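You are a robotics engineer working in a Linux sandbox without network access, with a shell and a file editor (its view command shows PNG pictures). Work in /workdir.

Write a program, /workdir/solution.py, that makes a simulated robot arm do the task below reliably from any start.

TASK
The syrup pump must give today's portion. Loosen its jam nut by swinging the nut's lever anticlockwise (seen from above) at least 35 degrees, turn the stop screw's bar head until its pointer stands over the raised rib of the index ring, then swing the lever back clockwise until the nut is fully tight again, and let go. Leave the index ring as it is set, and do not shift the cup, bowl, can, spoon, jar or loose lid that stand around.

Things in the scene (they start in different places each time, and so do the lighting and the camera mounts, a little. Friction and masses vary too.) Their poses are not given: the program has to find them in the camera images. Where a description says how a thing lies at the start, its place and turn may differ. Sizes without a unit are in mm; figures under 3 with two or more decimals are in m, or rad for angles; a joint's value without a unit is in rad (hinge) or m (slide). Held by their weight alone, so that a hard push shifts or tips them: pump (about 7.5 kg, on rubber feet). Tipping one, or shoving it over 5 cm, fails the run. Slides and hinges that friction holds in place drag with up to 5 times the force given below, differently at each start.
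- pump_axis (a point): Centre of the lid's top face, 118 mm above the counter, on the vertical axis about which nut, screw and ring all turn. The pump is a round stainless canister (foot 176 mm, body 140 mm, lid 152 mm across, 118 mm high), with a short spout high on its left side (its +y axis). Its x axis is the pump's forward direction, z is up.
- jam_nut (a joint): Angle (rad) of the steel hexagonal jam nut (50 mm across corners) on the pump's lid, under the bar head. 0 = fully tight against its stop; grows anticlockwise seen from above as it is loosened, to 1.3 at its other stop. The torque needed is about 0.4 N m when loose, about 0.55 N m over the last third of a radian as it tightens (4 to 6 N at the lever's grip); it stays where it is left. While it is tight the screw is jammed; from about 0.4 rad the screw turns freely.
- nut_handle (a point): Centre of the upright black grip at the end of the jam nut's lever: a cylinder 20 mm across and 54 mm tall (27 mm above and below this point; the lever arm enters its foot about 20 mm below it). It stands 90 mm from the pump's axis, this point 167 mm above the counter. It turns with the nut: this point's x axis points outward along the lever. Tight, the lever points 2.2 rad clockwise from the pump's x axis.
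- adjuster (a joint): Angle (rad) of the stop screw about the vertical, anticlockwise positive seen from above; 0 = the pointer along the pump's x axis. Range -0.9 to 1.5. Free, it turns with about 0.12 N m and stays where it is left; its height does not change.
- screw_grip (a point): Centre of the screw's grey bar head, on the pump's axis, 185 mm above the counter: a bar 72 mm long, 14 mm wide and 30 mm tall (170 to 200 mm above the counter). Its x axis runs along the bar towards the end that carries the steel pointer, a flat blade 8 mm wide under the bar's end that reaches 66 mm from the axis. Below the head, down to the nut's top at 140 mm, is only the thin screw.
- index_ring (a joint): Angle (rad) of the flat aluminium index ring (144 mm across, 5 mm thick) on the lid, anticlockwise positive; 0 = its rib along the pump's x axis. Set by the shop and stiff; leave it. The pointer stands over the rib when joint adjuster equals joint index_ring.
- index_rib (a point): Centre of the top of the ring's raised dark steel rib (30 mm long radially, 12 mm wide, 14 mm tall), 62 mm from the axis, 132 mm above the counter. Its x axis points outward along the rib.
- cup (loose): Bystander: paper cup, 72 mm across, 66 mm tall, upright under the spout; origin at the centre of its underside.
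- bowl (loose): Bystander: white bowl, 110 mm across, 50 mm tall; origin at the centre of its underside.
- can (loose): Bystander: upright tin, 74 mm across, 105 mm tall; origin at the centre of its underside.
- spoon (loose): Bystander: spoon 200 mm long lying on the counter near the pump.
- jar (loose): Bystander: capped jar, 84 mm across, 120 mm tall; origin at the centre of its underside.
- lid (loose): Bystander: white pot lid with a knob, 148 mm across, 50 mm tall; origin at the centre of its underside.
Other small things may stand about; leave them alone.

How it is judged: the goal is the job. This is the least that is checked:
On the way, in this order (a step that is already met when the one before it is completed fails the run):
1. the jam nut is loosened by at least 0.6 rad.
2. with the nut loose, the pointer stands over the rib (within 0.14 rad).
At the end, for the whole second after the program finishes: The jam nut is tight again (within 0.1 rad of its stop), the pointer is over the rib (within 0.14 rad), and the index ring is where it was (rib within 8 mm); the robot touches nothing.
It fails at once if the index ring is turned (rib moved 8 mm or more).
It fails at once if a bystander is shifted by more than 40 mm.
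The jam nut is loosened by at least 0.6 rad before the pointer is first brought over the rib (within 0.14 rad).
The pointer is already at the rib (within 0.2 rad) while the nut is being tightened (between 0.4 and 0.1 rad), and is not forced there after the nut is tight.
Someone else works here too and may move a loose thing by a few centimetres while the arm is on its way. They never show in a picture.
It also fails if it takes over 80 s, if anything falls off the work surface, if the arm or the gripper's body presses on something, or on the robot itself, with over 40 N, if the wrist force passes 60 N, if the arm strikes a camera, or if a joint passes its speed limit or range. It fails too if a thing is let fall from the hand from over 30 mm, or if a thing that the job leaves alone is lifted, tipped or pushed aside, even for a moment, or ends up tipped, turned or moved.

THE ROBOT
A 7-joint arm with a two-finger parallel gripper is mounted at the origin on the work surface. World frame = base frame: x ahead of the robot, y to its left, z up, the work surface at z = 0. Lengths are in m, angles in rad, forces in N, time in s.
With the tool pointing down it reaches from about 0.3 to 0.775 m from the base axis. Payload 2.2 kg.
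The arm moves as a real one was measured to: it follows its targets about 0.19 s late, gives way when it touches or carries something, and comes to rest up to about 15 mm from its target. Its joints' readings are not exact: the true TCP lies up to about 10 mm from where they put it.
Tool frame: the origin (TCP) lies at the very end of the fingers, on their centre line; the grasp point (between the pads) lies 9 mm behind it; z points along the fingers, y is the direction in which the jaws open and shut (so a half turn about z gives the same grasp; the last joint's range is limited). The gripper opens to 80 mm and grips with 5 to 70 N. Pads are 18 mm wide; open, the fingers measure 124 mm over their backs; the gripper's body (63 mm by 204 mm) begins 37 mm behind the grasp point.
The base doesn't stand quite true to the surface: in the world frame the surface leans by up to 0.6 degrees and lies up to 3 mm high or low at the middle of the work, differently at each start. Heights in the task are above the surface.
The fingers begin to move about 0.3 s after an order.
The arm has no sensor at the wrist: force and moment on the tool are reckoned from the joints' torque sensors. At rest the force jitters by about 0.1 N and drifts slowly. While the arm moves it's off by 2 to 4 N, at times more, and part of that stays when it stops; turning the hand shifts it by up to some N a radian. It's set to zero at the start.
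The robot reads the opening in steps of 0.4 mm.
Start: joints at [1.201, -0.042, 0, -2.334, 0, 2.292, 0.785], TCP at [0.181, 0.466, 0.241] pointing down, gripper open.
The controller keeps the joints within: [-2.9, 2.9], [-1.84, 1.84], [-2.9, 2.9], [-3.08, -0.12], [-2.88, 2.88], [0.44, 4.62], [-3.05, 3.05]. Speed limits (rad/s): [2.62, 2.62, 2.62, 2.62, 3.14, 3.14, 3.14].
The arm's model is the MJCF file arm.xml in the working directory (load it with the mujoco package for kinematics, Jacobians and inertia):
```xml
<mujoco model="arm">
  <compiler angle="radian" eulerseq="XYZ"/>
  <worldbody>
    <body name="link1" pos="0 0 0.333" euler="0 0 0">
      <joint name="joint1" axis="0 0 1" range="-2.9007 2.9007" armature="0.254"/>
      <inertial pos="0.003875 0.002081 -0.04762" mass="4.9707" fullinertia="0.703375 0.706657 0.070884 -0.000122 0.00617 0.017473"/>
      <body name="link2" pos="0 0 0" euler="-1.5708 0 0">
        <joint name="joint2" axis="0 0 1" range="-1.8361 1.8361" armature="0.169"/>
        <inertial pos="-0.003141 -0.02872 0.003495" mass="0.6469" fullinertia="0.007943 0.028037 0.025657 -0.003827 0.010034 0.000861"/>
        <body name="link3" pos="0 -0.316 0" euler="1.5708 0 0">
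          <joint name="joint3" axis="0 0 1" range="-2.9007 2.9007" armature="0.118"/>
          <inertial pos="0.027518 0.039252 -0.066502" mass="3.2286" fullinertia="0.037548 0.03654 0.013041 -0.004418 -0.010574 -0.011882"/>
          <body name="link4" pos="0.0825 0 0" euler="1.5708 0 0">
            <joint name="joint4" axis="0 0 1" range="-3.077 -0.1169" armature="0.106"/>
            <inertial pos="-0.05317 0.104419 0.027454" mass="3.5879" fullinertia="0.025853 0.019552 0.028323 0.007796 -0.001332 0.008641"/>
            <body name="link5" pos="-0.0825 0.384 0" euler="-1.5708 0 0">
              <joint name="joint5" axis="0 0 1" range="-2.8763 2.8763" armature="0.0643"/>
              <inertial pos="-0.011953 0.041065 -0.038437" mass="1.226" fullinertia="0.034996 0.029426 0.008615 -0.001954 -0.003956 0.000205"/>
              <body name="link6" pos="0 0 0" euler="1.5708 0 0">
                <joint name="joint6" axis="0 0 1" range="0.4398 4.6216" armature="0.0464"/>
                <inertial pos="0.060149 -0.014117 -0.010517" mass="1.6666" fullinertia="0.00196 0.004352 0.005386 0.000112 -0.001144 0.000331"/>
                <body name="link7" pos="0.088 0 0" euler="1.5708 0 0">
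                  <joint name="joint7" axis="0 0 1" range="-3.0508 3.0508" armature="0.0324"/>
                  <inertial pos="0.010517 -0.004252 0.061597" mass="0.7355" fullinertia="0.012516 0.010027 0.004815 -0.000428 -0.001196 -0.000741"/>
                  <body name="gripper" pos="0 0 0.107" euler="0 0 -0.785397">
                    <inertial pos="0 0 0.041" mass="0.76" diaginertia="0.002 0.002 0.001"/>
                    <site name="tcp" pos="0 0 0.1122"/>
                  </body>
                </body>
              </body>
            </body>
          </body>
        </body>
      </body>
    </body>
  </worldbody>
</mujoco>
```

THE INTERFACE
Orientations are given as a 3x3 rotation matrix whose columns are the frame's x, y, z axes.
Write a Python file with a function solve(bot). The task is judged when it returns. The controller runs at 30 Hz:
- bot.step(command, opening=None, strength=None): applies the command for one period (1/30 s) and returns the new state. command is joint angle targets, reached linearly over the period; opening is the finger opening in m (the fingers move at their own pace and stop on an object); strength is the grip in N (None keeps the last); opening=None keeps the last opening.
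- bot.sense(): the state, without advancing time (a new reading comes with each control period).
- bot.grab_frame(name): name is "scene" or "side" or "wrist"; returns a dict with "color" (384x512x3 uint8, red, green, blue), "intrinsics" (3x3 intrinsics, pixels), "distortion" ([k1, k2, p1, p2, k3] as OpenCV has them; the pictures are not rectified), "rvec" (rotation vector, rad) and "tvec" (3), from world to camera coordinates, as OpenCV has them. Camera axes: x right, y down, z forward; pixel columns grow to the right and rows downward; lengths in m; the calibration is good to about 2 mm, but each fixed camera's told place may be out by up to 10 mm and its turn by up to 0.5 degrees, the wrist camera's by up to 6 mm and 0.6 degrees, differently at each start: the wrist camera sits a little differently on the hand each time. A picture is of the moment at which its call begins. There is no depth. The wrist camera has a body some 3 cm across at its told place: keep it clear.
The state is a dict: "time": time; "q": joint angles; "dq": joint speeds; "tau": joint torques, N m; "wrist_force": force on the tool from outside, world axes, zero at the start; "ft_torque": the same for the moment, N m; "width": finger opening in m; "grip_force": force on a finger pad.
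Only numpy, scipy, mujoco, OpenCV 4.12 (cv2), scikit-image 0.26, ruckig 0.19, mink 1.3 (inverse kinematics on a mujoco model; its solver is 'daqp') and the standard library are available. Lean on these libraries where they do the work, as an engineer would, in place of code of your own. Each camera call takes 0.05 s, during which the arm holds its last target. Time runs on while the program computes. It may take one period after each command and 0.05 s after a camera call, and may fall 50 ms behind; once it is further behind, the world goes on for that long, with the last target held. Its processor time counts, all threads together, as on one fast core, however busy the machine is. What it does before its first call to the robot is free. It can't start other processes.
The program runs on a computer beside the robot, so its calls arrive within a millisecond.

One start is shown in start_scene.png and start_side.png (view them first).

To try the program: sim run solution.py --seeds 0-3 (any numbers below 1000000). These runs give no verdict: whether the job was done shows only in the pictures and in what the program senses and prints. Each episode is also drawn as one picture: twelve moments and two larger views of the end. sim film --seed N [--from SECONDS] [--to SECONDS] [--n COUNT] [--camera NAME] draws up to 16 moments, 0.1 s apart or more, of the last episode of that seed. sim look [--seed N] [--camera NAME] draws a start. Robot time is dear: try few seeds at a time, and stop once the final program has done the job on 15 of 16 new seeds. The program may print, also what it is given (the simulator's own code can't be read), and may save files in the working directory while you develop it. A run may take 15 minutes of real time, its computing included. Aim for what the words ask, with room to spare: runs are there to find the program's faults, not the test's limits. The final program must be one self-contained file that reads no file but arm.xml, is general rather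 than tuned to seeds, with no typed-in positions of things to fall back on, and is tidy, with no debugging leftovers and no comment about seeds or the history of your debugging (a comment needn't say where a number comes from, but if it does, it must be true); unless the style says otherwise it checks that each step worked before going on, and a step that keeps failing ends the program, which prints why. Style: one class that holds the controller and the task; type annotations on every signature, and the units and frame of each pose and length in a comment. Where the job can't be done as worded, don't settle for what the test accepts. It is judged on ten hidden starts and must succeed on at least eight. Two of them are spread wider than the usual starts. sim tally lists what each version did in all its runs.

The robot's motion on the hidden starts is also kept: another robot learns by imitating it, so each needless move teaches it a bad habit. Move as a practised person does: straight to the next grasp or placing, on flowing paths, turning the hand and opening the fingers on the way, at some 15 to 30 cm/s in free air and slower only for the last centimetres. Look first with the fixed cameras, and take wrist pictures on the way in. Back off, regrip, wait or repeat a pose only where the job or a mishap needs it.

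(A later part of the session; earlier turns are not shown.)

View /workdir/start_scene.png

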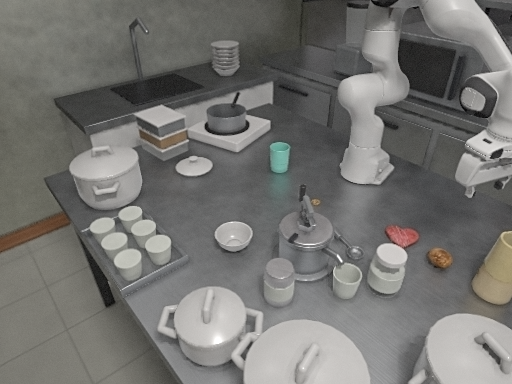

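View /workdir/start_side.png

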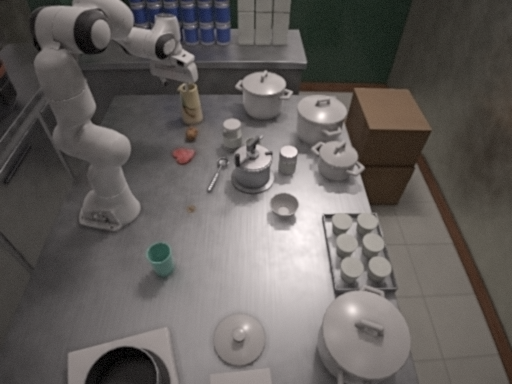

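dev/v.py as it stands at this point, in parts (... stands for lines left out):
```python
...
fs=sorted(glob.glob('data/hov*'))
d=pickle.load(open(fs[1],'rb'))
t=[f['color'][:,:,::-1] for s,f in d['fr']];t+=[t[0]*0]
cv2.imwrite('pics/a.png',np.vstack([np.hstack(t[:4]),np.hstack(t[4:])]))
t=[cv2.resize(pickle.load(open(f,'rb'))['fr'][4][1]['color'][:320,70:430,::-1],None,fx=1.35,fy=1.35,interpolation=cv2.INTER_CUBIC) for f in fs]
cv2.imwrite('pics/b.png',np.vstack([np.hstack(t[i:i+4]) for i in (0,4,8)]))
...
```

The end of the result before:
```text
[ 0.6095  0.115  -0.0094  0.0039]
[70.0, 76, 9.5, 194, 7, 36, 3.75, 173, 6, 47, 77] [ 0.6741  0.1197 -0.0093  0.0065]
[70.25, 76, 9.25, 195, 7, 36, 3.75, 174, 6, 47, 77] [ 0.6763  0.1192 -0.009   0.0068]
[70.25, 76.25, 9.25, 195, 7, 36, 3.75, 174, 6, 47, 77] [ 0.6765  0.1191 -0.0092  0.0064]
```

```bash
cd /workdir; python - <<'E'
s=open('solution.py').read()
def rep(a,b):
    global s
    assert s.count(a)==1,a
    s=s.replace(a,b)
rep("# Outlines (m, part frames).","# Outlines (m, part frames) as they show in wrist pictures, a little inside the rounded edges.")
rep("circle(0, 0.072, 0.123, 60)","circle(0, 0.0707, 0.123, 60)")
rep("""mirrored(circle(LEVER_RADIUS, GRIP_RADIUS, 0.193, 24)[:7],
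                    line((LEVER_RADIUS, GRIP_RADIUS, 0.145), (LEVER_RADIUS, GRIP_RADIUS, 0.190), 8)),""",
"""mirrored(circle(LEVER_RADIUS, 0.0095, 0.194, 24)[:7],
                    line((LEVER_RADIUS, 0.0095, 0.145), (LEVER_RADIUS, 0.0095, 0.190), 8)),""")
rep("line((0.042, 0.004, 0.169), (0.064, 0.004, 0.169), 8)","line((0.042, 0.0038, 0.171), (0.064, 0.0038, 0.171), 8)")
a=s.index('# The pump (m and rad');b=s.index('def wrap')
s=s[:a]+'''NAMES = {LEVER: "lever", BAR: "bar head", RIB: "rib"}

# The pump.
LID_HEIGHT = 0.118                         # m, part frames
LEVER_RADIUS = 0.090                       # m, part frames
THICKNESS = {LEVER: 0.020, BAR: 0.014}     # m between the pads when the part is held
TIGHT_HEADING = -2.2                       # rad: the tight lever, from the pump's x axis
SCREW_RANGE = (-1.05, 1.65)                # rad from the pump's x axis, with a margin

# The job.
LOOSEN = 0.82                              # rad that the lever is swung
GRASP_HEIGHT = {LEVER: 0.163, BAR: 0.178}  # m, part frames: fingertips when the part is held
CLEAR_HEIGHT = 0.230                       # m, part frames: fingertips pass over everything
VIEW_HEIGHT = 0.290                        # m, part frames: the wrist camera sees the whole lid
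OPENING = 0.046                            # m between the pads on the way to a grasp
STRENGTH = 60.0                            # N of grip
FORCE_LIMIT = 45.0                         # N on the tool at which a turn is given up
GOOD_FIT = 0.3                             # least edge score of a part that counts as seen
TRIES = 3

# The arm.
SPEED, ARRIVAL_SPEED = 0.28, 0.08          # m/s in free air and over the last 2 cm
ACCELERATION = 0.7                         # m/s^2
TURN_LEVERAGE = 0.13                       # m of travel that a radian of the hand's turn counts for
LEAD = 0.17                                # s by which the targets run ahead of the wanted motion
GAIN, TRIM_RATE = 0.6, 3.0                 # feedback on the pose: proportional, integral (1/s)
GIVE = 1 / 2000                            # m/N that the hand yields across a held part's motion
FINGER_DELAY = 0.3                         # s


'''+s[b:]
rep("# and its lean\nPERIOD = 1 / 30            # s\n\n","# and its lean\nPERIOD = 1 / 30            # s\n")
rep('''def ease(share: float) -> float:
    """Smooth step from 0 to 1 as share goes from 0 to 1."""
    return 0.5 - 0.5 * np.cos(np.pi * np.clip(share, 0.0, 1.0))
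''','''def timetable(distances: Array, limits: Array, acceleration: float) -> tuple[Array, Array]:
    """Times (s) and the distances then reached, from rest to rest within the speed limits.

    The distances along the path, the limit at each and the acceleration share any one unit.
    """
    speeds = np.r_[0.0, limits[1:-1], 0.0]
    room = 2 * acceleration * np.abs(distances[:, None] - distances)
    speeds = np.sqrt((speeds ** 2 + room).min(1))
    times = np.r_[0.0, np.cumsum(2 * np.diff(distances) / (speeds[1:] + speeds[:-1]))]
    ticks = np.arange(-0.08, times[-1] + 0.09, 0.01)
    reached = gaussian_filter1d(np.interp(ticks, times, distances), 4, mode="nearest", radius=8)
    return ticks - ticks[0], reached
''')
rep("import Any, Callable, Iterator","import Any, Callable, Iterator")
s+='''

class PumpSetter:
    """The arm's controller and the task.  A step that keeps failing raises RuntimeError."""

    def __init__(self, bot: Any) -> None:
        self.model = mujoco.MjModel.from_xml_path("arm.xml")
        self.data = mujoco.MjData(self.model)
        self.bot = bot
        self.state = bot.sense()
        self.joints = np.array(self.state["q"])  # rad: the last targets
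        self.wanted = self.pose()                # pose that the hand should have now
        self.rate = np.zeros(4)                  # its rate of change (m/s, rad/s, world)
        self.wanted_time = self.state["time"]
        self.trim = np.zeros(6)                  # added to the targets: shift (m), turn (rad), world
        self.free_trim = np.zeros(6)             # the trim before the last grasp
        self.free_force = np.zeros(3)            # N, world: the reading before the last grasp
        self.held: int | None = None
        self.opening = 0.080                     # m
        self.mount_error = np.zeros(6)           # see find_mount_error
        self.pump = np.zeros(8)                  # the latest estimate
        self.eased = np.zeros((2, 8))            # the same through two low-pass stages
        self.seen: dict[int, float] = {}         # when (s) the wrist camera last made out each part
        self.tight = 0.0                         # rad, world: heading of the tight lever
        self.work: Iterator[None] = iter(())     # picture processing, done a stage per period

    # ---- Kinematics and servo ----

    def tool(self, joints: Array) -> tuple[Array, Array]:
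        """The tool's place (m) and rotation in the world at some joint angles (rad)."""
        self.data.qpos[:] = joints
        mujoco.mj_kinematics(self.model, self.data)
        return self.data.site_xpos[0].copy(), self.data.site_xmat[0].reshape(3, 3).copy()

    def pose(self) -> Array:
        """The measured pose; its heading is counted as the joints do, without wrapping."""
        joints = self.state["q"]
        position, rotation = self.tool(joints)
        about = joints[0] + np.pi / 4 - joints[6]
        return np.r_[position, about + wrap(np.arctan2(rotation[1, 0], rotation[0, 0]) - about)]

    def solve_joints(self, position: Array, rotation: Array) -> Array:
        """Joint angles (rad) for a tool place (m) and rotation in the world; joint 3 stays put."""
        joints, jacobian = self.joints.copy(), np.zeros((6, 7))
        for _ in range(3):
            at, turned = self.tool(joints)
            mujoco.mj_comPos(self.model, self.data)
            mujoco.mj_jacSite(self.model, self.data, jacobian[:3], jacobian[3:], 0)
            jacobian[:, 2] = 0
            miss = np.r_[position - at, Rotation.from_matrix(rotation @ turned.T).as_rotvec()]
            joints += jacobian.T @ np.linalg.solve(jacobian @ jacobian.T + 1e-4 * np.eye(6), miss)
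        low, high = self.model.jnt_range.T
        joints = np.clip(joints, low + 0.05, high - 0.05)
        return self.joints + (joints - self.joints) / max(1.0, np.abs(joints - self.joints).max() / 0.12)

    def force(self) -> Array:
        """Force on the tool (N, world) since the last grasp began."""
        return self.state["wrist_force"] - self.free_force

    def now(self) -> float:
        """Refresh the state and return its time (s)."""
        self.state = self.bot.sense()
        return self.state["time"]

    def drive(self, pose: Array) -> None:
        """Steer for one period so that the hand has this pose at its end."""
        time = self.now()
        due = self.wanted + self.rate * min(time - self.wanted_time, 0.1)
        position, rotation = self.tool(self.state["q"])
        error = np.r_[due[:3] - position,
                      Rotation.from_matrix(pointing_down(due[3]) @ rotation.T).as_rotvec()]
        if self.held is not None:
            # The part guides the hand: yield to it except along its motion, and don't tilt it.
            across = self.force()
            if self.held == LEVER:
                across = across - rotation[:, 1] * (across @ rotation[:, 1])
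            error[:3] += GIVE * across
            error[3:5] = 0
        self.trim += TRIM_RATE * PERIOD * error
        self.rate = (pose - self.wanted) / (time + PERIOD - self.wanted_time)
        self.wanted = pose
        ahead, correction = pose + LEAD * self.rate, self.trim + GAIN * error
        self.joints = self.solve_joints(
            ahead[:3] + correction[:3],
            Rotation.from_rotvec(correction[3:]).as_matrix() @ pointing_down(ahead[3]))
        self.state = self.bot.step(self.joints, self.opening, STRENGTH)
        self.wanted_time = self.state["time"]
        next(self.work, None)
        self.eased += 0.35 * (np.array([self.pump, self.eased[0]]) - self.eased)

    def stay_here(self) -> None:
        """Take the measured pose as the wanted one."""
        self.wanted, self.rate = self.pose(), np.zeros(4)

    # ---- Seeing ----

    def survey(self) -> None:
        """Find the pump with the fixed cameras and calibrate the wrist camera on the fingers."""
        position, rotation = self.tool(self.state["q"])
        view = make_view(self.bot.grab_frame("wrist"))
        view.update(eye=rotation.T @ (view["eye"] - position), turn=rotation.T @ view["turn"])
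        error, score = find_mount_error(view)
        if score > 0.5:
            self.mount_error = error
        for _ in range(TRIES):
            pump = find_pump([make_view(self.bot.grab_frame(name)) for name in ("scene", "side")])
            if pump is not None:
                break
        else:
            raise RuntimeError("the fixed cameras do not show the pump")
        # Count the headings so that the last joint stays nearest the middle of its range.
        middle = np.arctan2(pump[1], pump[0]) + np.pi / 4
        self.tight = pump[LEVER] = middle + wrap(pump[LEVER] + np.pi - middle) - np.pi
        forward = self.tight - TIGHT_HEADING
        pump[[BAR, RIB]] = forward + wrap(pump[RIB] - forward)
        self.pump = pump
        self.eased[:] = pump

    def look(self, parts: tuple[int, ...]) -> None:
        """Take a wrist picture of some parts; it is worked through over the next periods."""
        self.finish_work()
        time = self.now()
        rotation = self.tool(self.state["q"])[1]
        view = make_view(self.bot.grab_frame("wrist"))
        view["eye"] = view["eye"] + rotation @ self.mount_error[:3]
        view["turn"] = cv2.Rodrigues(rotation @ self.mount_error[3:])[0] @ view["turn"]
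        self.work = self.measure(view, parts, time)
        next(self.work)

    def measure(self, view: View, parts: tuple[int, ...], time: float) -> Iterator[None]:
        """Update the pump from a wrist view taken at a time (s), pausing between stages."""
        pump = self.pump.copy()
        pump[:3] = find_lid(view, pump[:3])
        yield
        pump = fit_pump(view, pump, ())[0]
        pump[LEAN] = self.pump[LEAN]
        for part in parts:
            if part == LEVER or part in self.seen:
                bounds = pump[part] + np.array([-0.45, 0.45])
            else:
                bounds = self.tight - TIGHT_HEADING + np.array(SCREW_RANGE)
            pump = find_part(view, part, pump, *bounds)
        yield
        pump, scores = fit_pump(view, pump, parts)
        found = [part for part in parts if scores[part] > GOOD_FIT]
        if found:
            kept = [part for part in NAMES if part not in found]
            pump[kept] = self.pump[kept]
            self.pump = pump
            self.seen.update(dict.fromkeys(found, time))

    def finish_work(self) -> None:
        """Complete the processing of the last picture."""
        for _ in self.work:
            pass

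    # ---- Moving ----

    def over(self, part: int, height: float, radius: float | None = None) -> Array:
        """The pose at a height (m, part frame) over a part's grasp, or at another radius (m).

        The jaws close across the part, with the wrist camera on the side of the pointer.
        """
        pump = self.eased[1]
        if radius is None:
            radius = LEVER_RADIUS if part == LEVER else 0.0
        position = place(np.array([radius, 0.0, height]), pump, pump[part])
        return np.r_[position, pump[part] + (np.pi if part == LEVER else 0.0)]

    def travel(self, corners: Callable[[], list[Array]],
               arrival_speed: float = ARRIVAL_SPEED) -> Iterator[tuple[float, float]]:
        """Move from here along a curve that rounds the corner poses and ends at the last.

        The corners follow the latest estimate of the pump.  After each period it yields the
        distance (m) and the time (s) still to go.
        """
        start = self.wanted
        count = len(corners()) + 1
        knots = np.r_[0, 0, np.linspace(0, 1, count - 1), 1, 1]
        blend = BSpline(knots, np.eye(count), 2)
        shares = np.linspace(0, 1, 150)
        path = blend(shares) @ np.array([start, *corners()]) * [1, 1, 1, TURN_LEVERAGE]
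        distances = np.r_[0, np.cumsum(np.linalg.norm(np.diff(path, axis=0), axis=1) + 1e-7)]
        bend = np.linalg.norm(np.gradient(np.gradient(path, distances, axis=0), distances, axis=0),
                              axis=1)
        limits = np.minimum(SPEED, np.sqrt(1.5 * ACCELERATION / (bend + 1e-6)))
        limits[distances > distances[-1] - 0.02] = arrival_speed
        times, reached = timetable(distances, limits, ACCELERATION)
        began, elapsed = self.now(), 0.0
        while elapsed < times[-1]:
            elapsed = self.now() + PERIOD - began
            distance = np.interp(elapsed, times, reached)
            self.drive(blend(np.interp(distance, distances, shares)) @ np.array([start, *corners()]))
            yield distances[-1] - distance, times[-1] - elapsed

    def reach(self, part: int, from_afar: bool) -> bool:
        """Go to a part, taking wrist pictures on the way, and close on it.  True if it is held."""
        began, start = self.now(), self.wanted
        if from_afar:
            def corners() -> list[Array]:
                view = self.over(part, VIEW_HEIGHT + 0.01, 0.03)
                lift = np.r_[(0.65 * start + 0.35 * view)[:2], view[2], (start[3] + view[3]) / 2]
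                return [lift, view, self.over(part, VIEW_HEIGHT - 0.03),
                        self.over(part, GRASP_HEIGHT[part])]
            pictures, parts = [0.19, 0.125], (BAR, RIB, LEVER)
        else:
            def corners() -> list[Array]:
                above = self.over(part, CLEAR_HEIGHT)
                return [np.r_[start[:2], above[2], start[3]], above,
                        self.over(part, GRASP_HEIGHT[part])]
            pictures, parts = [0.085], (BAR, RIB) if part == BAR else (LEVER,)
        for distance, time_left in self.travel(corners):
            if pictures and distance < pictures[0]:
                pictures.pop(0)
                self.look(parts)
            if distance > 0.05:
                self.free_force = self.state["wrist_force"]
                if distance < 0.3:
                    self.opening = OPENING if part in self.seen else self.opening
            elif part not in self.seen or self.force()[2] > 12:
                self.rate = np.zeros(4)
                return False
            elif time_left < FINGER_DELAY:
                self.opening = 0.0
        return self.close(part)

    def close(self, part: int) -> bool:
        """Wait for the closing fingers to stop.  True if they hold something of the part's size."""
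        deadline, widths = self.now() + 2.0, []
        while self.now() < deadline:
            widths.append(self.state["width"])
            if self.held is None and widths[-1] < THICKNESS[part] + 0.012:
                self.held, self.free_trim = BAR, self.trim.copy()
                self.free_force = self.state["wrist_force"]
            if self.state["grip_force"] > 0.5 * STRENGTH and np.ptp(widths[-3:]) < 0.0005:
                break
            self.drive(self.wanted)
        self.held = part
        self.stay_here()
        return self.holds(part)

    def holds(self, part: int) -> bool:
        """Whether the fingers press on something as thick as the part."""
        return abs(self.state["width"] - THICKNESS[part]) < 0.005 and self.state["grip_force"] > 5

    def grasp(self, part: int, from_afar: bool = False) -> None:
        """Take hold of the lever's grip or the bar head."""
        for _ in range(TRIES):
            if self.reach(part, from_afar):
                return
            print(f"missed the {NAMES[part]}; looking again")
            self.release()
            self.inspect()
            from_afar = False
        raise RuntimeError(f"could not take hold of the {NAMES[part]}")

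    def release(self) -> None:
        """Open the fingers, taking the load off the arm before they move."""
        self.stay_here()
        loaded = self.held is not None
        self.opening, self.held = max(OPENING, self.opening), None
        clear, began = min(self.state["width"] + 0.008, OPENING - 0.002), self.now()
        while self.state["width"] < clear and self.now() < began + 2.0:
            if loaded and self.now() < began + FINGER_DELAY:
                self.trim += 0.35 * (self.free_trim - self.trim)
                self.stay_here()
            self.drive(self.wanted)

    def inspect(self) -> None:
        """Rise clear of the pump to where all its parts show, and measure them."""
        start = self.wanted

        def corners() -> list[Array]:
            view = self.over(LEVER, VIEW_HEIGHT - 0.02, 0.055)
            return [np.r_[start[:2], view[2] - 0.01, start[3]], view]

        for _ in self.travel(corners, SPEED):
            pass
        self.look((BAR, RIB, LEVER))
        self.finish_work()

    def heading(self) -> float:
        """The held part's heading (rad, world), as the hand's pose gives it."""
        pose = self.pose()
        if self.held == BAR:
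            return pose[3]
        x, y, _ = pose[:3] - self.over(BAR, GRASP_HEIGHT[LEVER])[:3]
        return pose[3] - np.pi + wrap(np.arctan2(y, x) - pose[3] + np.pi)

    def turn(self, goal: float, speed: float, slow_part: float = 0.0) -> Iterator[float]:
        """Turn the held part to a heading (rad, world) at a speed (rad/s), then keep it there.

        The last slow_part (rad) is crept.  After each period it yields the time (s) since the
        hand was due at the goal; it ends if the part slips out or resists too hard.
        """
        part, first, start = self.held, self.heading(), self.pose()
        axis = self.over(BAR, GRASP_HEIGHT[part])[:3]
        upward = np.r_[self.pump[LEAN], 1.0]
        angles = np.linspace(0, abs(goal - first) + 1e-4, 80)
        limits = np.where(angles > angles[-1] - slow_part, 0.2, speed)
        times, reached = timetable(angles, limits, 3 * speed)
        began = self.now()
        while self.holds(part) and np.linalg.norm(self.force()) < FORCE_LIMIT:
            elapsed = self.now() + PERIOD - began
            angle = np.sign(goal - first) * np.interp(elapsed, times, reached)
            position = axis + Rotation.from_rotvec(angle * upward).apply(start[:3] - axis)
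            self.drive(np.r_[position, start[3] + angle])
            self.pump[part] = self.heading()
            yield elapsed - times[-1]

    # ---- The job ----

    def loosen(self, from_afar: bool) -> None:
        """Swing the lever anticlockwise from its tight stop, and let go."""
        for attempt in range(TRIES):
            first_touch = from_afar and attempt == 0
            self.grasp(LEVER, first_touch)
            if first_touch:
                self.tight = self.heading()
            for late in self.turn(self.tight + LOOSEN, 0.8):
                if late > 1.5 or (late > -0.1 and self.pump[LEVER] > self.tight + LOOSEN - 0.05):
                    break
            self.release()
            if self.pump[LEVER] > self.tight + LOOSEN - 0.1:
                return
            print("the lever did not swing far enough")
        raise RuntimeError("could not loosen the jam nut")

    def aim(self) -> None:
        """Turn the bar head until the pointer stands over the rib, and let go."""
        for _ in range(TRIES):
            self.grasp(BAR)
            for late in self.turn(self.pump[RIB], 1.2):
                if late > 1.5 or (late > 0 and abs(self.pump[BAR] - self.pump[RIB]) < 0.02):
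                    break
            self.look((BAR,))
            self.release()
            if abs(self.pump[BAR] - self.pump[RIB]) < 0.07:
                return
            print("the pointer did not come over the rib")
        raise RuntimeError("could not turn the pointer to the rib")

    def tighten(self) -> None:
        """Swing the lever clockwise until it is felt to stand against its stop, and let go."""
        for _ in range(TRIES):
            self.grasp(LEVER)
            trail, stopped = [], False  # the lever's heading (rad) and the push on it (N)
            for late in self.turn(self.tight - 0.16, 0.8, 0.20):
                trail.append((self.pump[LEVER], -self.force() @ self.tool(self.state["q"])[1][:, 1]))
                moved, rise = np.subtract(trail[-1], trail[-7:][0])
                stopped = self.pump[LEVER] < self.tight + 0.05 and moved > -0.015 and abs(rise) > 3
                if stopped or late > 1.0:
                    break
            self.release()
            if stopped:
                return
            print("the lever did not reach its stop")
        raise RuntimeError("could not tighten the jam nut")

    def run(self) -> None:
        """Do the job, and check it in a picture taken as the hand leaves."""
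        self.survey()
        self.loosen(True)
        self.aim()
        self.tighten()
        self.inspect()
        print(self.pump, self.tight, self.seen)


def solve(bot: Any) -> None:
    """Entry point."""
    try:
        PumpSetter(bot).run()
    except RuntimeError as reason:
        print(f"Stopped: {reason}.")
'''
open('solution.py','w').write(s)
E
cat > dev/wrap.txt <<'E'

import pickle
_solve=solve
_fit=fit_pump
_FITS=[]
def fit_pump(view,pump,parts):
    r=_fit(view,pump,parts)
    if parts: _FITS.append((view['eye'],view['turn'],parts,r[0].copy(),r[1]))
    return r
def solve(bot):
    log=[];fr=[];H={}
    class B:
        def sense(s): return bot.sense()
        def grab_frame(s,n):
            st=bot.sense();f=bot.grab_frame(n);fr.append((n,st,f));return f
        def step(s,*a):
            st=bot.step(*a);c=H['c'];log.append(dict(st,cmd=a[0].copy(),op=a[1],want=c.wanted.copy(),trim=c.trim.copy(),held=c.held,pump=c.pump.copy(),tight=c.tight));return st
    c=H['c']=PumpSetter(B())
    try: c.run()
    except RuntimeError as e: print('Stopped',e)
    finally:
        n='data/run_%.3f_%.3f.pkl'%tuple(log[0]['pump'][:2]);print(n)
        pickle.dump(dict(log=log,fr=fr,fits=_FITS,mount=c.mount_error),open(n,'wb'))
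E
cat > dev/go.sh <<'E'
cat solution.py dev/wrap.txt > dev/dbg.py; sim run dev/dbg.py --seeds $1
E
cat > dev/show.py <<'E'
import pickle,sys,numpy as np,cv2
sys.path[:0]=['dev','.'];from hover import fk
from solution import *
np.set_printoptions(precision=1,suppress=True,linewidth=220,sign=' ',floatmode='fixed')
d=pickle.load(open(sys.argv[1],'rb'));k=int(sys.argv[2])
for s in d['log'][::k]:
    p,R=fk(s['q']);h=np.arctan2(R[1,0],R[0,0])
    print('%5.2f'%s['time'],s['held'],p*1e3,'h%.2f'%h,'e',(p-s['want'][:3])*1e3,'%.3f'%(h-s['want'][3]),'tilt',R[:2,2]*1e3,'F',R.T@s['wrist_force'],'Mz%.2f'%s['ft_torque'][2],'w%.1f g%.0f'%(s['width']*1e3,s['grip_force']),'L%.3f'%(s['pump'][3]-s['tight']))
np.set_printoptions(precision=3)
T=[]
for (n,st,f),(eye,turn,parts,e,sc) in zip([x for x in d['fr'] if x[0]=='wrist'][1:],d['fits']):
    print('%.2f'%st['time'],e[:3]*1e3,e[3:],{k:round(v,2) for k,v in sc.items()})
    v=make_view(f);v.update(eye=eye,turn=turn);im=cv2.resize(f['color'][:,:,::-1],None,fx=1.25,fy=1.25,interpolation=cv2.INTER_CUBIC)
    for p in project(v,pump_outline(e,parts).mean(1)): cv2.circle(im,tuple(((p+.5)*1.25-.5).round().astype(int).tolist()),1,(0,0,255),-1)
    T.append(im)
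while len(T)%3:T.append(T[0]*0)
cv2.imwrite('pics/a.png',np.vstack([np.hstack(T[i:i+3]) for i in range(0,len(T),3)]))
E
sh dev/go.sh 0; python dev/show.py data/run_* 3
```

```text
seed 0: ran (16.28 s)
  peaks (forces smoothed over 0.04 s; joint_speed as a share of its limit): {'wrist_N': 13.39, 'joint_speed': 0.71}
  printed:
    [ 4.79799518e-01 -1.24629098e-02  1.20361999e-01 -2.16298941e+00
      1.85547639e-04 -8.63428804e-03 -5.03412935e-03  2.59648650e-03] -2.1522454283392602 {4: 14.9333, 5: 14.9333, 3: 14.9333}
    data/run_0.474_-0.008.pkl
seed 0 drawn, picture: /workdir/pics/film_25_0.png
1 run
 0.18 None [ 180.2  465.0  239.9] h1.20 e [-0.0  0.1 -0.0] 0.000 tilt [-1.1 -2.9] F [ 0.0  0.0 -0.1] Mz0.00 w80.3 g0 L0.000
 0.28 None [ 180.2  464.8  239.7] h1.20 e [-1.4  2.3 -1.0] 0.002 tilt [-1.3 -3.3] F [-0.6  0.3 -0.3] Mz0.05 w80.3 g0 L0.000
 0.38 None [ 180.8  463.1  238.4] h1.20 e [-3.8  6.0 -4.1] 0.003 tilt [-2.4 -6.1] F [ 0.6 -1.4 -0.1] Mz-0.00 w80.3 g0 L0.000
 0.48 None [ 185.2  457.8  237.9] h1.19 e [-5.7 12.2 -8.5] -0.000 tilt [-3.4 -8.3] F [ 2.0 -2.6  2.0] Mz-0.05 w80.3 g0 L0.000
 0.58 None [ 196.5  445.4  241.1] h1.17 e [ -4.3  17.5 -10.9] -0.001 tilt [-2.5 -5.5] F [ 1.7 -4.4  2.2] Mz0.01 w79.9 g0 L0.000
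 0.68 None [ 215.2  421.2  250.1] h1.16 e [ 1.9 15.8 -8.6] -0.003 tilt [-2.7 -4.5] F [ 2.5 -3.6  2.2] Mz-0.03 w79.9 g0 L0.000
 0.78 None [ 237.1  387.2  264.2] h1.14 e [10.6  5.4 -1.2] -0.008 tilt [-4.1 -3.6] F [ 2.5 -1.2  0.3] Mz-0.07 w79.9 g0 L0.000
 0.88 None [ 254.0  352.2  278.1] h1.12 e [14.3 -5.7  6.6] -0.013 tilt [-2.4  3.0] F [-0.3  0.9 -0.0] Mz-0.00 w79.9 g0 L0.000
 0.98 None [ 261.5  324.1  286.4] h1.11 e [ 8.5 -9.9  9.4] -0.011 tilt [  2.1  10.4] F [ 1.1  1.1 -0.2] Mz-0.10 w79.9 g0 L0.000
 1.08 None [ 264.7  303.1  288.4] h1.10 e [-1.7 -6.8  6.4] -0.005 tilt [  4.1  13.2] F [ 0.3 -1.4  0.2] Mz-0.03 w79.9 g0 L0.000
 1.18 None [ 271.7  284.2  287.5] h1.09 e [-8.1 -1.6  1.1] 0.001 tilt [  2.5  11.2] F [ 1.6 -2.5  0.8] Mz-0.06 w79.9 g0 L0.000
 1.28 None [ 286.4  262.9  287.9] h1.08 e [-6.8  1.3 -2.3] 0.002 tilt [-0.1  7.7] F [ 0.7 -2.6  0.7] Mz-0.01 w79.9 g0 L0.000
 1.38 None [ 305.4  237.5  290.0] h1.07 e [-1.4  0.2 -3.4] -0.001 tilt [-1.1  5.6] F [ 3.1 -0.6  1.6] Mz-0.11 w79.9 g0 L0.000
 1.48 None [ 322.7  209.9  292.9] h1.05 e [ 2.4 -3.1 -3.2] -0.004 tilt [-1.3  5.0] F [ 0.6  0.1  1.3] Mz-0.02 w79.9 g0 L0.000
 1.58 None [ 336.2  183.8  296.3] h1.04 e [ 2.3 -4.8 -1.7] -0.005 tilt [ 0.1  5.5] F [ 1.8  1.0  0.7] Mz-0.10 w79.9 g0 L0.000
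 1.68 None [ 347.1  160.4  299.2] h1.03 e [-0.4 -3.8 -0.1] -0.003 tilt [ 3.9  6.4] F [ 0.3 -0.5 -0.0] Mz-0.02 w79.9 g0 L0.000
 1.78 None [ 357.5  138.1  301.1] h1.02 e [-3.5 -1.7  1.1] -0.001 tilt [ 8.4  6.1] F [ 1.2 -1.0 -0.9] Mz-0.04 w79.9 g0 L0.000
 1.88 None [ 368.4  114.6  302.6] h1.02 e [-6.2 -0.7  2.6] 0.000 tilt [ 11.6   4.7] F [ 0.9 -0.6  0.8] Mz-0.04 w79.9 g0 L0.000
 1.98 None [ 380.6   89.8  303.4] h1.01 e [-7.2 -0.9  3.7] 0.000 tilt [ 11.1   2.5] F [ 1.3 -0.1  1.0] Mz-0.07 w79.9 g0 L0.000
 2.08 None [ 393.9   64.5  303.0] h1.00 e [-6.8 -1.3  3.9] -0.001 tilt [ 6.2  0.2] F [ 1.1 -0.5  0.4] Mz-0.05 w79.9 g0 L0.000
 2.18 None [ 407.4   39.5  301.3] h0.99 e [-5.5 -1.1  3.3] -0.001 tilt [-2.1 -1.5] F [ 0.9 -0.0 -0.4] Mz-0.05 w79.9 g0 L0.000
 2.28 None [ 421.0   15.0  298.7] h0.98 e [-3.5 -0.3  2.4] -0.001 tilt [-7.4 -2.2] F [ 3.4 -0.3  0.4] Mz-0.15 w79.9 g0 L0.000
 2.43 None [439.4 -22.7 293.1] h0.97 e [ 0.9  0.4  1.6] -0.001 tilt [-6.3 -2.3] F [ 1.6  0.2 -0.6] Mz-0.06 w79.9 g0 L0.000
 2.53 None [447.3 -46.4 288.3] h0.96 e [ 4.2 -1.7  1.5] -0.003 tilt [-7.2 -2.3] F [ 1.3 -0.2 -0.8] Mz-0.04 w79.9 g0 L0.010
 2.63 None [450.0 -68.7 281.2] h0.96 e [ 7.3 -7.9  0.4] -0.008 tilt [-8.9 -2.0] F [ 1.3  2.8  0.1] Mz-0.11 w79.9 g0 L0.010
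 2.78 None [444.5 -87.4 269.1] h0.97 e [  9.8 -11.3  12.4] -0.001 tilt [-15.4  -0.5] F [ 1.2  2.2 -1.8] Mz-0.09 w79.6 g0 L0.012
 2.88 None [437.7 -88.9 249.9] h0.97 e [ 6.6 -6.5 18.9] 0.001 tilt [-1.7 -2.8] F [ 1.0  2.6 -3.8] Mz-0.09 w72.1 g0 L0.012
 2.98 None [428.1 -86.2 213.6] h0.97 e [-1.2 -1.1  5.8] 0.003 tilt [10.2 -5.2] F [-0.2  0.5 -0.9] Mz-0.01 w62.8 g0 L0.012
 3.08 None [418.8 -83.1 176.2] h0.98 e [ -9.9   3.0 -15.3] 0.005 tilt [-1.8 -3.3] F [ 0.2 -0.3  2.1] Mz-0.04 w52.7 g0 L0.012
 3.18 None [417.5 -82.3 155.7] h0.98 e [-11.0   4.2 -25.7] 0.007 tilt [-19.2  -0.2] F [-0.5  0.1  2.1] Mz-0.00 w46.8 g0 L0.012
 3.28 None [424.7 -83.8 155.2] h0.98 e [ -3.6   2.9 -18.1] 0.007 tilt [-15.5  -1.1] F [ 0.3 -0.3  2.6] Mz-0.01 w46.0 g0 L0.012
 3.38 None [434.3 -85.7 163.8] h0.98 e [ 6.0  1.1 -3.7] 0.007 tilt [ 6.5 -5.4] F [ 1.4  1.5 -0.1] Mz-0.05 w46.0 g0 L0.012
 3.48 None [436.8 -86.4 167.6] h0.98 e [ 8.4  0.3  2.5] 0.006 tilt [15.4 -7.1] F [ 0.6 -0.8  0.0] Mz0.00 w46.0 g0 L0.012
 3.58 None [435.1 -86.6 166.6] h0.98 e [ 6.7  0.1  1.6] 0.005 tilt [12.8 -6.6] F [ 1.0  0.6  0.6] Mz-0.05 w44.9 g0 L0.012
 3.68 None [432.4 -86.7 164.6] h0.98 e [ 4.0  0.0 -0.4] 0.003 tilt [ 7.2 -5.5] F [ 1.2  1.1  0.4] Mz-0.08 w36.7 g0 L0.012
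 3.78 4 [430.9 -86.9 163.6] h0.97 e [ 2.5 -0.1 -1.4] 0.002 tilt [ 3.8 -4.8] F [ 0.8  1.7  0.5] Mz-0.07 w26.9 g0 L0.012
 3.88 4 [430.2 -86.8 163.7] h0.97 e [ 1.8 -0.1 -1.3] 0.002 tilt [ 2.1 -4.5] F [ 2.0  4.1  4.5] Mz-0.04 w19.1 g60 L0.012
 3.98 3 [430.2 -86.8 163.7] h0.97 e [-0.0  0.0  0.0] -0.000 tilt [ 2.1 -4.5] F [ 2.3  4.0  4.4] Mz-0.04 w19.1 g60 L-0.018
 4.08 3 [430.2 -86.8 163.7] h0.97 e [-0.5  0.3 -0.0] -0.006 tilt [ 2.1 -4.5] F [ 2.3  3.9  4.4] Mz-0.04 w19.1 g60 L0.000
 4.18 3 [430.2 -86.8 163.7] h0.98 e [-2.3  1.4 -0.0] -0.023 tilt [ 2.1 -4.5] F [ 2.9  3.9  4.5] Mz-0.32 w19.1 g60 L-0.000
 4.28 3 [431.1 -87.4 163.7] h1.01 e [-5.1  3.1  0.0] -0.043 tilt [ 2.6 -4.6] F [ 2.6  5.9  8.2] Mz-0.74 w19.1 g60 L0.003
 4.38 3 [436.1 -90.4 163.7] h1.08 e [-5.8  2.9 -0.0] -0.048 tilt [ 4.9 -5.2] F [ 1.5  3.1  7.0] Mz-0.69 w19.1 g60 L0.049
 4.48 3 [444.9 -94.8 163.7] h1.18 e [-3.6  1.3 -0.1] -0.026 tilt [ 9.2 -6.4] F [ 2.8 -0.3  2.1] Mz-0.55 w19.1 g60 L0.148
 4.58 3 [454.1 -98.1 163.7] h1.28 e [-1.1  0.1 -0.0] -0.002 tilt [12.8 -7.4] F [ 1.0 -1.3  0.7] Mz-0.43 w19.1 g60 L0.264
 4.68 3 [ 461.5 -100.0  163.8] h1.37 e [-0.6 -0.2 -0.0] 0.003 tilt [12.6 -7.6] F [ 0.3 -1.4  2.0] Mz-0.48 w19.1 g60 L0.356
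 4.78 3 [ 468.2 -101.3  163.8] h1.44 e [-0.9 -0.4 -0.0] -0.001 tilt [12.9 -7.8] F [ 1.7 -2.7  2.1] Mz-0.52 w19.1 g60 L0.434
 4.88 3 [ 475.1 -102.0  163.9] h1.52 e [-1.2 -0.6  0.0] -0.004 tilt [13.5 -7.9] F [ 2.1 -1.9  1.9] Mz-0.59 w19.1 g60 L0.510
 4.98 3 [ 482.4 -102.2  163.9] h1.60 e [-1.0 -0.8  0.0] -0.005 tilt [13.8 -7.9] F [ 0.5 -2.4  1.4] Mz-0.49 w19.1 g60 L0.590
 5.08 3 [ 489.8 -101.8  164.0] h1.68 e [-0.5 -1.0  0.1] -0.001 tilt [14.0 -7.6] F [ 2.6 -3.4  1.9] Mz-0.58 w19.1 g60 L0.673
 5.18 3 [ 496.8 -100.8  164.0] h1.76 e [ 1.2 -0.9  0.1] 0.014 tilt [13.9 -7.4] F [ 0.7 -5.5  0.5] Mz-0.44 w19.1 g60 L0.754
 5.28 3 [501.8 -99.8 164.0] h1.81 e [ 3.0 -0.5  0.1] 0.029 tilt [12.7 -7.1] F [ 1.1 -5.2  0.8] Mz-0.35 w19.1 g60 L0.821
 5.38 3 [503.3 -99.4 164.0] h1.82 e [ 3.3 -0.4  0.1] 0.031 tilt [11.2 -6.8] F [ 2.2 -5.6 -0.2] Mz-0.39 w19.1 g60 L0.851
 5.48 None [503.3 -99.4 164.0] h1.82 e [-0.0  0.0 -0.0] -0.000 tilt [10.9 -6.7] F [ 1.6 -4.7  0.7] Mz-0.36 w19.1 g60 L0.853
 5.58 None [503.2 -99.4 164.1] h1.82 e [-0.0  0.0  0.0] -0.000 tilt [ 8.8 -6.2] F [ 0.7 -3.4  3.3] Mz-0.35 w19.1 g60 L0.853
 5.68 None [503.2 -99.4 164.1] h1.82 e [ 0.0  0.0 -0.0] -0.000 tilt [ 8.5 -5.7] F [-0.1 -3.4  3.8] Mz-0.32 w19.1 g60 L0.853
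 5.78 None [502.7 -99.3 163.9] h1.82 e [-0.5  0.1 -0.2] -0.000 tilt [ 6.1 -5.2] F [ 1.2 -6.1  0.4] Mz0.02 w25.0 g0 L0.853
 5.88 None [502.0 -99.1 163.6] h1.82 e [-1.2  0.2 -0.7] -0.000 tilt [ 2.9 -4.7] F [ 1.3 -4.9  0.5] Mz0.01 w34.7 g0 L0.853
 5.98 None [501.9 -99.1 163.8] h1.82 e [-1.2  0.2 -3.5] 0.000 tilt [ 1.5 -4.4] F [ 1.4 -5.2  0.4] Mz0.02 w43.7 g0 L0.853
 6.08 None [502.7 -99.3 166.0] h1.82 e [ -0.4  -0.3 -10.7] 0.004 tilt [-1.4 -3.9] F [ 2.2 -5.5  3.6] Mz-0.03 w45.6 g0 L0.853
 6.18 None [504.3 -99.5 176.1] h1.82 e [  1.8  -2.7 -16.7] 0.025 tilt [-7.0 -1.9] F [ 0.7 -4.9  4.0] Mz0.05 w46.0 g0 L0.853
 6.28 None [506.2 -99.4 199.0] h1.79 e [  5.6  -8.9 -12.7] 0.061 tilt [-9.5  1.2] F [-0.0 -4.8  3.6] Mz0.08 w46.0 g0 L0.853
 6.38 None [506.2 -93.7 231.2] h1.68 e [  8.8 -14.9   5.7] 0.073 tilt [-3.7  2.3] F [-2.5 -4.1 -0.1] Mz0.12 w46.0 g0 L0.853
 6.48 None [502.2 -75.5 257.4] h1.52 e [  9.0 -12.2  25.9] 0.078 tilt [ 9.6  0.4] F [-3.0 -1.8 -2.7] Mz0.08 w46.0 g0 L0.853
 6.58 None [492.7 -46.1 262.3] h1.37 e [  4.2   1.0  30.8] 0.099 tilt [ 11.7   0.3] F [-0.4 -1.6 -3.1] Mz0.07 w46.0 g0 L0.853
 6.73 None [474.2  -8.6 233.9] h1.11 e [-8.4 16.9 12.4] 0.072 tilt [-12.1   1.1] F [ 0.7 -0.5  0.3] Mz0.06 w46.0 g0 L0.853
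 6.83 None [ 468.3    0.2  213.0] h0.91 e [-12.3  17.8   3.4] -0.042 tilt [-15.2   1.0] F [ 1.3  0.3  0.9] Mz-0.12 w46.0 g0 L0.853
 6.93 None [471.7  -1.5 199.2] h0.80 e [-8.1 13.2 -0.3] -0.116 tilt [-0.5  1.3] F [ 1.9  1.1 -1.0] Mz-0.16 w46.0 g0 L0.853
 7.03 None [474.1  -9.2 187.6] h0.80 e [-5.6  4.5 -4.0] -0.095 tilt [-1.4  1.6] F [ 1.6  2.2  0.7] Mz-0.12 w46.0 g0 L0.853
 7.13 None [474.8 -17.0 179.1] h0.84 e [-4.7 -3.8 -5.2] -0.053 tilt [-8.6  1.9] F [ 1.1  1.6 -0.4] Mz-0.09 w46.0 g0 L0.853
 7.23 None [476.3 -19.5 174.2] h0.86 e [-3.2 -6.3 -6.7] -0.031 tilt [-8.7  2.0] F [ 1.8  1.7  0.7] Mz-0.11 w46.0 g0 L0.853
 7.33 None [477.7 -18.3 173.5] h0.87 e [-1.8 -5.1 -7.0] -0.022 tilt [-6.8  1.9] F [-1.1  1.3  0.8] Mz0.01 w46.0 g0 L0.853
 7.43 None [481.0 -16.0 176.5] h0.87 e [ 1.4 -2.8 -4.1] -0.017 tilt [ 0.5  1.6] F [-0.5  2.8  1.5] Mz-0.00 w39.8 g0 L0.853
 7.53 None [482.0 -13.8 178.5] h0.88 e [ 2.5 -0.6 -2.1] -0.012 tilt [ 2.5  1.6] F [-0.8 -4.8 -0.6] Mz-0.04 w30.4 g4 L0.853
 7.63 4 [480.2 -12.1 178.7] h0.88 e [ 0.7  1.1 -1.9] -0.008 tilt [-1.1  1.3] F [-0.6  9.2  2.7] Mz-0.09 w21.1 g4 L0.853
 7.73 4 [479.7 -11.6 179.6] h0.89 e [ 0.2  1.6 -1.0] -0.007 tilt [-2.8  1.8] F [ 1.5  2.4  5.5] Mz-0.10 w14.4 g61 L0.853
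 7.83 4 [479.7 -11.6 179.6] h0.89 e [ 0.0  0.1  0.0] 0.002 tilt [-2.8  1.8] F [ 1.5  3.0  5.8] Mz-0.12 w14.4 g61 L0.853
 7.93 4 [479.7 -11.6 179.6] h0.89 e [-0.0  0.1  0.0] 0.017 tilt [-2.8  1.8] F [ 1.8  3.1  5.7] Mz-0.10 w14.4 g61 L0.853
 8.03 4 [479.7 -11.6 179.6] h0.87 e [-0.1  0.1  0.0] 0.048 tilt [-2.8  1.8] F [ 1.4  2.6  4.6] Mz0.36 w14.4 g64 L0.853
 8.13 4 [479.7 -11.6 179.6] h0.80 e [-0.2  0.2 -0.0] 0.065 tilt [-2.8  1.8] F [-0.7  1.6  3.5] Mz0.48 w14.4 g65 L0.853
 8.23 4 [479.7 -11.4 179.6] h0.67 e [-0.4  0.4 -0.0] 0.052 tilt [-2.9  1.8] F [-3.4  1.9 -0.0] Mz0.49 w14.4 g65 L0.853
 8.33 4 [479.6 -11.2 179.6] h0.52 e [-0.7  0.6 -0.0] 0.018 tilt [-3.0  1.8] F [-2.2  3.2 -0.8] Mz0.36 w14.4 g65 L0.853
 8.43 4 [479.5 -11.1 179.6] h0.38 e [-0.9  0.9 -0.0] -0.001 tilt [-3.0  1.8] F [-1.2  4.0  0.5] Mz0.30 w14.4 g65 L0.853
 8.53 4 [479.5 -10.9 179.6] h0.26 e [-1.1  1.2 -0.0] -0.001 tilt [-3.0  1.8] F [ 0.5  3.0  1.3] Mz0.23 w14.4 g65 L0.853
 8.63 4 [479.4 -10.8 179.6] h0.14 e [-1.2  1.4 -0.0] -0.004 tilt [-3.0  1.8] F [-1.1  4.8  0.6] Mz0.26 w14.4 g65 L0.853
 8.73 4 [479.4 -10.6 179.6] h0.04 e [-1.3  1.7 -0.0] -0.027 tilt [-3.0  1.8] F [ 1.4  4.4  1.2] Mz0.13 w14.4 g65 L0.853
 8.83 4 [479.4 -10.6 179.6] h-0.02 e [-1.4  1.8  0.0] -0.042 tilt [-3.0  1.8] F [ 0.7  4.8  1.1] Mz0.14 w14.4 g65 L0.853
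 8.93 4 [479.4 -10.5 179.6] h-0.04 e [-1.4  1.8  0.0] -0.039 tilt [-3.0  1.8] F [ 0.8  4.7  1.3] Mz0.14 w14.4 g65 L0.853
 9.03 4 [479.4 -10.5 179.6] h-0.03 e [-1.4  1.8  0.0] -0.029 tilt [-3.0  1.8] F [ 0.4  6.2  1.5] Mz-0.12 w14.4 g64 L0.853
 9.13 4 [479.4 -10.5 179.6] h-0.02 e [-1.5  1.8  0.0] -0.019 tilt [-3.2  1.8] F [ 0.9  5.9  1.8] Mz-0.33 w14.0 g63 L0.853
 9.28 None [479.3 -10.5 179.6] h-0.01 e [-0.0  0.0 -0.0] 0.000 tilt [-3.3  1.8] F [ 1.3  6.1  0.7] Mz-0.39 w14.0 g63 L0.853
 9.38 None [479.3 -10.5 179.6] h-0.01 e [-0.0 -0.0 -0.0] -0.000 tilt [-3.4  1.8] F [ 2.0  5.9 -0.1] Mz-0.40 w14.0 g64 L0.853
 9.48 None [479.3 -10.5 179.6] h-0.01 e [-0.0 -0.0 -0.0] -0.000 tilt [-3.4  1.8] F [ 2.1  6.1 -0.4] Mz-0.40 w14.0 g64 L0.853
 9.58 None [479.5 -10.4 179.8] h-0.01 e [ 0.2  0.1  0.3] 0.000 tilt [-2.8  1.8] F [ 5.1  7.0 -0.0] Mz-0.31 w20.3 g0 L0.853
 9.68 None [479.5 -10.4 179.9] h-0.01 e [ 0.2  0.1  0.1] 0.000 tilt [-2.8  1.8] F [ 4.9  7.2  0.2] Mz-0.33 w30.0 g0 L0.853
 9.78 None [479.5 -10.4 179.9] h-0.01 e [ 0.2  0.2 -2.9] -0.001 tilt [-2.7  1.8] F [ 5.0  7.6  0.4] Mz-0.33 w39.8 g0 L0.853
 9.88 None [480.6 -10.4 181.7] h-0.01 e [  1.1   0.8 -10.4] -0.014 tilt [ 1.3  1.7] F [ 4.3  7.1  1.8] Mz-0.31 w45.2 g0 L0.853
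 9.98 None [483.3 -10.5 191.0] h0.00 e [  3.1   3.6 -14.9] -0.060 tilt [ 7.8  1.5] F [ 5.3  6.1  4.2] Mz-0.40 w46.0 g0 L0.853
10.08 None [485.9 -11.9 211.7] h0.11 e [ 4.0  8.7 -7.2] -0.097 tilt [ 6.6  1.6] F [ 4.7  3.2  1.9] Mz-0.34 w46.0 g0 L0.853
10.18 None [488.5 -20.0 237.1] h0.28 e [  4.2   9.4  10.0] -0.112 tilt [ 12.6   1.2] F [ 4.2  2.7 -0.5] Mz-0.20 w46.0 g0 L0.853
10.28 None [489.1 -36.0 252.8] h0.45 e [  2.3   2.7  21.5] -0.144 tilt [ 23.6   0.1] F [ 3.6  3.0 -1.8] Mz-0.21 w46.0 g0 L0.853
10.38 None [487.3 -52.9 252.0] h0.62 e [-1.9 -4.7 19.0] -0.171 tilt [21.3 -0.3] F [ 1.5  3.0 -0.9] Mz-0.16 w46.0 g0 L0.853
10.48 None [484.3 -63.6 241.4] h0.81 e [-7.4 -6.1  8.3] -0.183 tilt [-0.0  2.1] F [ 0.3  1.1 -1.0] Mz-0.08 w46.0 g0 L0.853
10.58 None [485.3 -68.7 230.2] h1.01 e [-9.0 -1.8 -1.2] -0.184 tilt [-15.6   4.3] F [ 0.5 -0.3 -0.0] Mz-0.05 w46.0 g0 L0.853
10.68 None [491.5 -73.3 224.2] h1.21 e [-5.3  2.9 -2.7] -0.186 tilt [-14.3   4.1] F [ 1.4 -1.2  0.1] Mz-0.02 w46.0 g0 L0.853
10.83 None [500.7 -86.3 218.8] h1.49 e [ 0.5  2.4  6.7] -0.176 tilt [-2.1  2.3] F [ 2.1 -2.6 -1.0] Mz-0.04 w46.0 g0 L0.853
10.93 None [502.8 -96.6 210.2] h1.67 e [ 1.2 -2.6 11.8] -0.096 tilt [ 1.3  1.6] F [ 1.2 -4.3 -1.0] Mz-0.04 w46.0 g0 L0.854
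11.03 None [ 504.0 -103.3  192.5] h1.87 e [ 1.8 -5.8  6.0] 0.055 tilt [ 1.8  1.4] F [ 1.3 -5.6 -1.3] Mz-0.03 w46.0 g0 L0.854
11.13 None [ 503.5 -104.3  170.5] h2.07 e [ 1.1 -5.2 -7.6] 0.237 tilt [-6.7  3.0] F [ 2.5 -6.8 -0.4] Mz0.14 w46.0 g0 L0.854
11.23 None [ 502.7 -103.6  155.9] h2.12 e [  0.1  -3.8 -14.5] 0.283 tilt [-16.4   4.9] F [ 2.4 -7.2  0.9] Mz0.09 w46.0 g0 L0.854
11.33 None [ 504.0 -102.8  153.3] h2.07 e [  1.4  -2.9 -12.8] 0.223 tilt [-12.4   4.1] F [ 2.2 -7.5  0.4] Mz0.02 w46.0 g0 L0.854
11.43 None [ 505.7 -101.4  156.5] h1.99 e [ 3.1 -1.4 -9.0] 0.149 tilt [-5.3  2.7] F [ 1.7 -6.1  2.1] Mz-0.00 w46.0 g0 L0.854
11.53 None [ 507.9 -100.1  162.3] h1.95 e [ 5.3 -0.1 -3.2] 0.105 tilt [ 5.7  0.5] F [ 2.1 -5.8  0.3] Mz-0.01 w42.5 g0 L0.854
11.63 None [ 509.2 -100.0  167.4] h1.93 e [ 6.6  0.0  2.0] 0.083 tilt [15.1 -1.3] F [ 1.2 -6.5  0.4] Mz0.02 w33.5 g0 L0.854
11.73 4 [ 506.5 -100.7  168.0] h1.91 e [ 3.9 -0.7  2.6] 0.067 tilt [12.5 -2.0] F [-0.6 -8.9 -3.0] Mz0.07 w23.8 g2 L0.854
11.83 4 [ 504.1 -101.4  167.8] h1.90 e [ 1.5 -1.4  2.3] 0.053 tilt [10.1 -1.6] F [-1.9 -1.8  2.1] Mz0.09 w19.1 g60 L0.854
11.93 3 [ 504.1 -101.4  167.8] h1.89 e [ 0.1  0.0  0.0] -0.003 tilt [10.1 -1.8] F [-2.0 -2.9  0.5] Mz0.31 w19.1 g60 L0.866
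12.03 3 [ 504.1 -101.5  167.8] h1.90 e [ 1.1  0.2  0.0] 0.023 tilt [ 9.8 -2.9] F [-0.6 -1.8  2.1] Mz-0.16 w19.1 g60 L0.865
12.13 3 [ 504.1 -101.5  167.8] h1.90 e [ 3.8  0.9  0.0] 0.053 tilt [ 9.8 -2.9] F [-0.3 -2.1  1.9] Mz-0.06 w19.1 g60 L0.865
12.23 3 [ 503.0 -101.9  167.7] h1.87 e [ 7.8  1.6  0.0] 0.075 tilt [ 9.0 -2.8] F [ 1.4 -5.2 -3.8] Mz0.58 w19.1 g60 L0.862
12.33 3 [ 495.8 -103.4  167.7] h1.79 e [ 7.5  1.2  0.1] 0.071 tilt [ 4.5 -1.9] F [ 1.2 -4.1 -2.4] Mz0.57 w19.1 g60 L0.807
12.43 3 [ 484.3 -104.5  167.6] h1.68 e [ 3.4  0.5  0.1] 0.037 tilt [-2.3 -0.4] F [ 2.2  0.0  2.7] Mz0.20 w19.1 g60 L0.689
12.53 3 [ 474.3 -104.3  167.6] h1.57 e [ 0.7  0.6  0.1] 0.012 tilt [-3.2 -0.1] F [ 1.6 -0.6  2.2] Mz0.19 w19.1 g60 L0.570
12.63 3 [ 466.3 -103.4  167.5] h1.48 e [-0.0  0.9  0.1] 0.006 tilt [-2.3 -0.2] F [ 0.3 -0.8  1.4] Mz0.27 w19.1 g60 L0.476
12.73 3 [ 459.3 -102.0  167.5] h1.41 e [ 0.1  1.0  0.1] 0.008 tilt [-2.5 -0.1] F [ 0.7 -0.5  1.1] Mz0.30 w19.1 g60 L0.395
12.83 3 [ 452.3 -100.2  167.4] h1.33 e [ 0.3  1.0  0.1] 0.010 tilt [-3.2  0.1] F [ 2.0  1.0  1.0] Mz0.38 w19.1 g60 L0.316
12.93 3 [445.5 -97.7 167.4] h1.25 e [ 0.4  1.1  0.2] 0.009 tilt [-3.2  0.1] F [ 2.6  1.3  1.4] Mz0.45 w19.1 g60 L0.236
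13.03 3 [439.0 -94.8 167.4] h1.17 e [ 0.4  1.2  0.2] 0.007 tilt [-2.7 -0.2] F [ 3.0  2.4  2.1] Mz0.54 w19.1 g60 L0.157
13.13 3 [433.1 -91.5 167.4] h1.09 e [-0.7  2.0  0.2] -0.008 tilt [-2.2 -0.4] F [ 1.7  3.5  3.1] Mz0.59 w19.1 g60 L0.080
13.23 3 [429.2 -89.1 167.4] h1.05 e [-1.8  2.8  0.2] -0.020 tilt [-0.2 -1.0] F [ 2.1  4.7  3.6] Mz0.53 w19.1 g60 L0.018
13.33 3 [428.1 -88.3 167.3] h1.03 e [-1.2  2.5  0.2] -0.013 tilt [ 1.9 -1.4] F [ 1.0  3.8  2.8] Mz0.64 w19.1 g60 L-0.008
13.43 3 [428.1 -88.3 167.3] h1.03 e [ 0.3  1.5  0.3] 0.005 tilt [ 2.0 -1.5] F [ 1.1  2.6  1.9] Mz0.72 w19.1 g60 L-0.009
13.53 None [427.9 -88.2 167.3] h1.02 e [-0.2  0.1 -0.0] -0.005 tilt [ 1.9 -1.4] F [ 2.1  1.6  0.3] Mz0.83 w19.1 g60 L-0.010
13.63 None [427.1 -87.5 167.4] h1.02 e [-0.0  0.1  0.0] 0.008 tilt [ 1.4 -2.9] F [-1.1  6.7  4.8] Mz0.43 w19.1 g60 L-0.010
13.73 None [427.2 -87.6 167.5] h1.04 e [ 0.0 -0.0  0.0] 0.007 tilt [ 1.7 -3.3] F [ 1.9  7.5  6.6] Mz-0.27 w19.1 g60 L-0.010
13.83 None [427.2 -87.6 167.5] h1.07 e [ 0.0 -0.1  0.0] 0.016 tilt [ 2.0 -3.4] F [-1.4  2.2  0.6] Mz-0.04 w20.3 g0 L-0.010
13.93 None [427.3 -87.5 167.5] h1.10 e [ 0.1  0.1  0.1] 0.046 tilt [ 2.2 -3.4] F [-0.6  0.1  0.6] Mz0.04 w28.1 g0 L-0.010
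14.03 None [427.3 -87.5 167.5] h1.10 e [ 0.1  0.1 -0.6] 0.050 tilt [ 2.2 -3.4] F [-0.1 -0.5  0.1] Mz0.01 w37.8 g0 L-0.010
14.13 None [427.4 -87.5 167.8] h1.10 e [ 0.2  0.0 -5.2] 0.049 tilt [ 2.8 -3.5] F [ 0.0 -0.5  0.9] Mz0.01 w44.9 g0 L-0.010
14.23 None [428.0 -87.6 171.5] h1.09 e [  0.6  -0.3 -13.3] 0.042 tilt [ 4.1 -3.9] F [-0.5 -1.2  2.4] Mz0.03 w46.0 g0 L-0.010
14.33 None [429.1 -88.0 185.5] h1.08 e [  1.1  -1.6 -18.2] 0.033 tilt [-2.5 -2.8] F [-0.6 -0.0  4.4] Mz0.02 w46.0 g0 L-0.010
14.43 None [432.4 -88.2 213.8] h1.07 e [  2.2  -5.0 -14.7] 0.028 tilt [-6.4 -2.5] F [-0.3  1.0  4.2] Mz-0.01 w46.0 g0 L-0.010
14.53 None [437.0 -85.4 253.8] h1.05 e [ 2.5 -8.3  2.5] 0.024 tilt [-0.3 -4.4] F [-1.5  1.0  1.4] Mz0.04 w46.0 g0 L-0.010
14.63 None [441.1 -75.7 291.5] h1.02 e [ 1.1 -6.6 26.3] 0.018 tilt [17.6 -7.9] F [-0.4  1.7 -1.2] Mz-0.02 w46.0 g0 L-0.010
14.73 None [443.7 -60.4 307.2] h1.00 e [-1.0  1.8 36.5] 0.009 tilt [34.0 -9.6] F [-0.7  1.1 -3.0] Mz0.01 w46.0 g0 L-0.010
14.83 None [443.0 -47.3 297.5] h0.98 e [-3.6 12.2 25.5] 0.000 tilt [15.6 -6.8] F [ 0.9  0.7 -3.0] Mz-0.01 w46.0 g0 L-0.010
14.93 None [442.6 -45.6 275.9] h0.98 e [-4.1 13.7  3.9] -0.001 tilt [-12.0  -3.6] F [ 2.5 -0.1  0.0] Mz-0.10 w46.0 g0 L-0.010
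2.35 [480.368 -12.319 120.867] [-2.172  0.885  0.013 -0.002 -0.001] {4: 0.59, 5: 0.64, 3: 0.64}
2.63 [479.285 -12.500 120.072] [-2.170  0.898 -0.009 -0.004  0.002] {4: 0.67, 5: 0.67, 3: 0.67}
6.62 [479.627 -13.377 120.588] [-1.300  0.892  0.001 -0.001  0.003] {4: 0.6, 5: 0.6}
9.13 [479.024 -10.401 120.952] [-1.300  0.000  0.001 -0.008  0.001] {4: 0.55}
10.75 [478.830 -13.222 120.472] [-1.298  0.000  0.001 -0.010 -0.003] {3: 0.58}
14.93 [479.800 -12.463 120.362] [-2.163  0.000 -0.009 -0.005  0.003] {4: 0.7, 5: 0.5, 3: 0.7}
```

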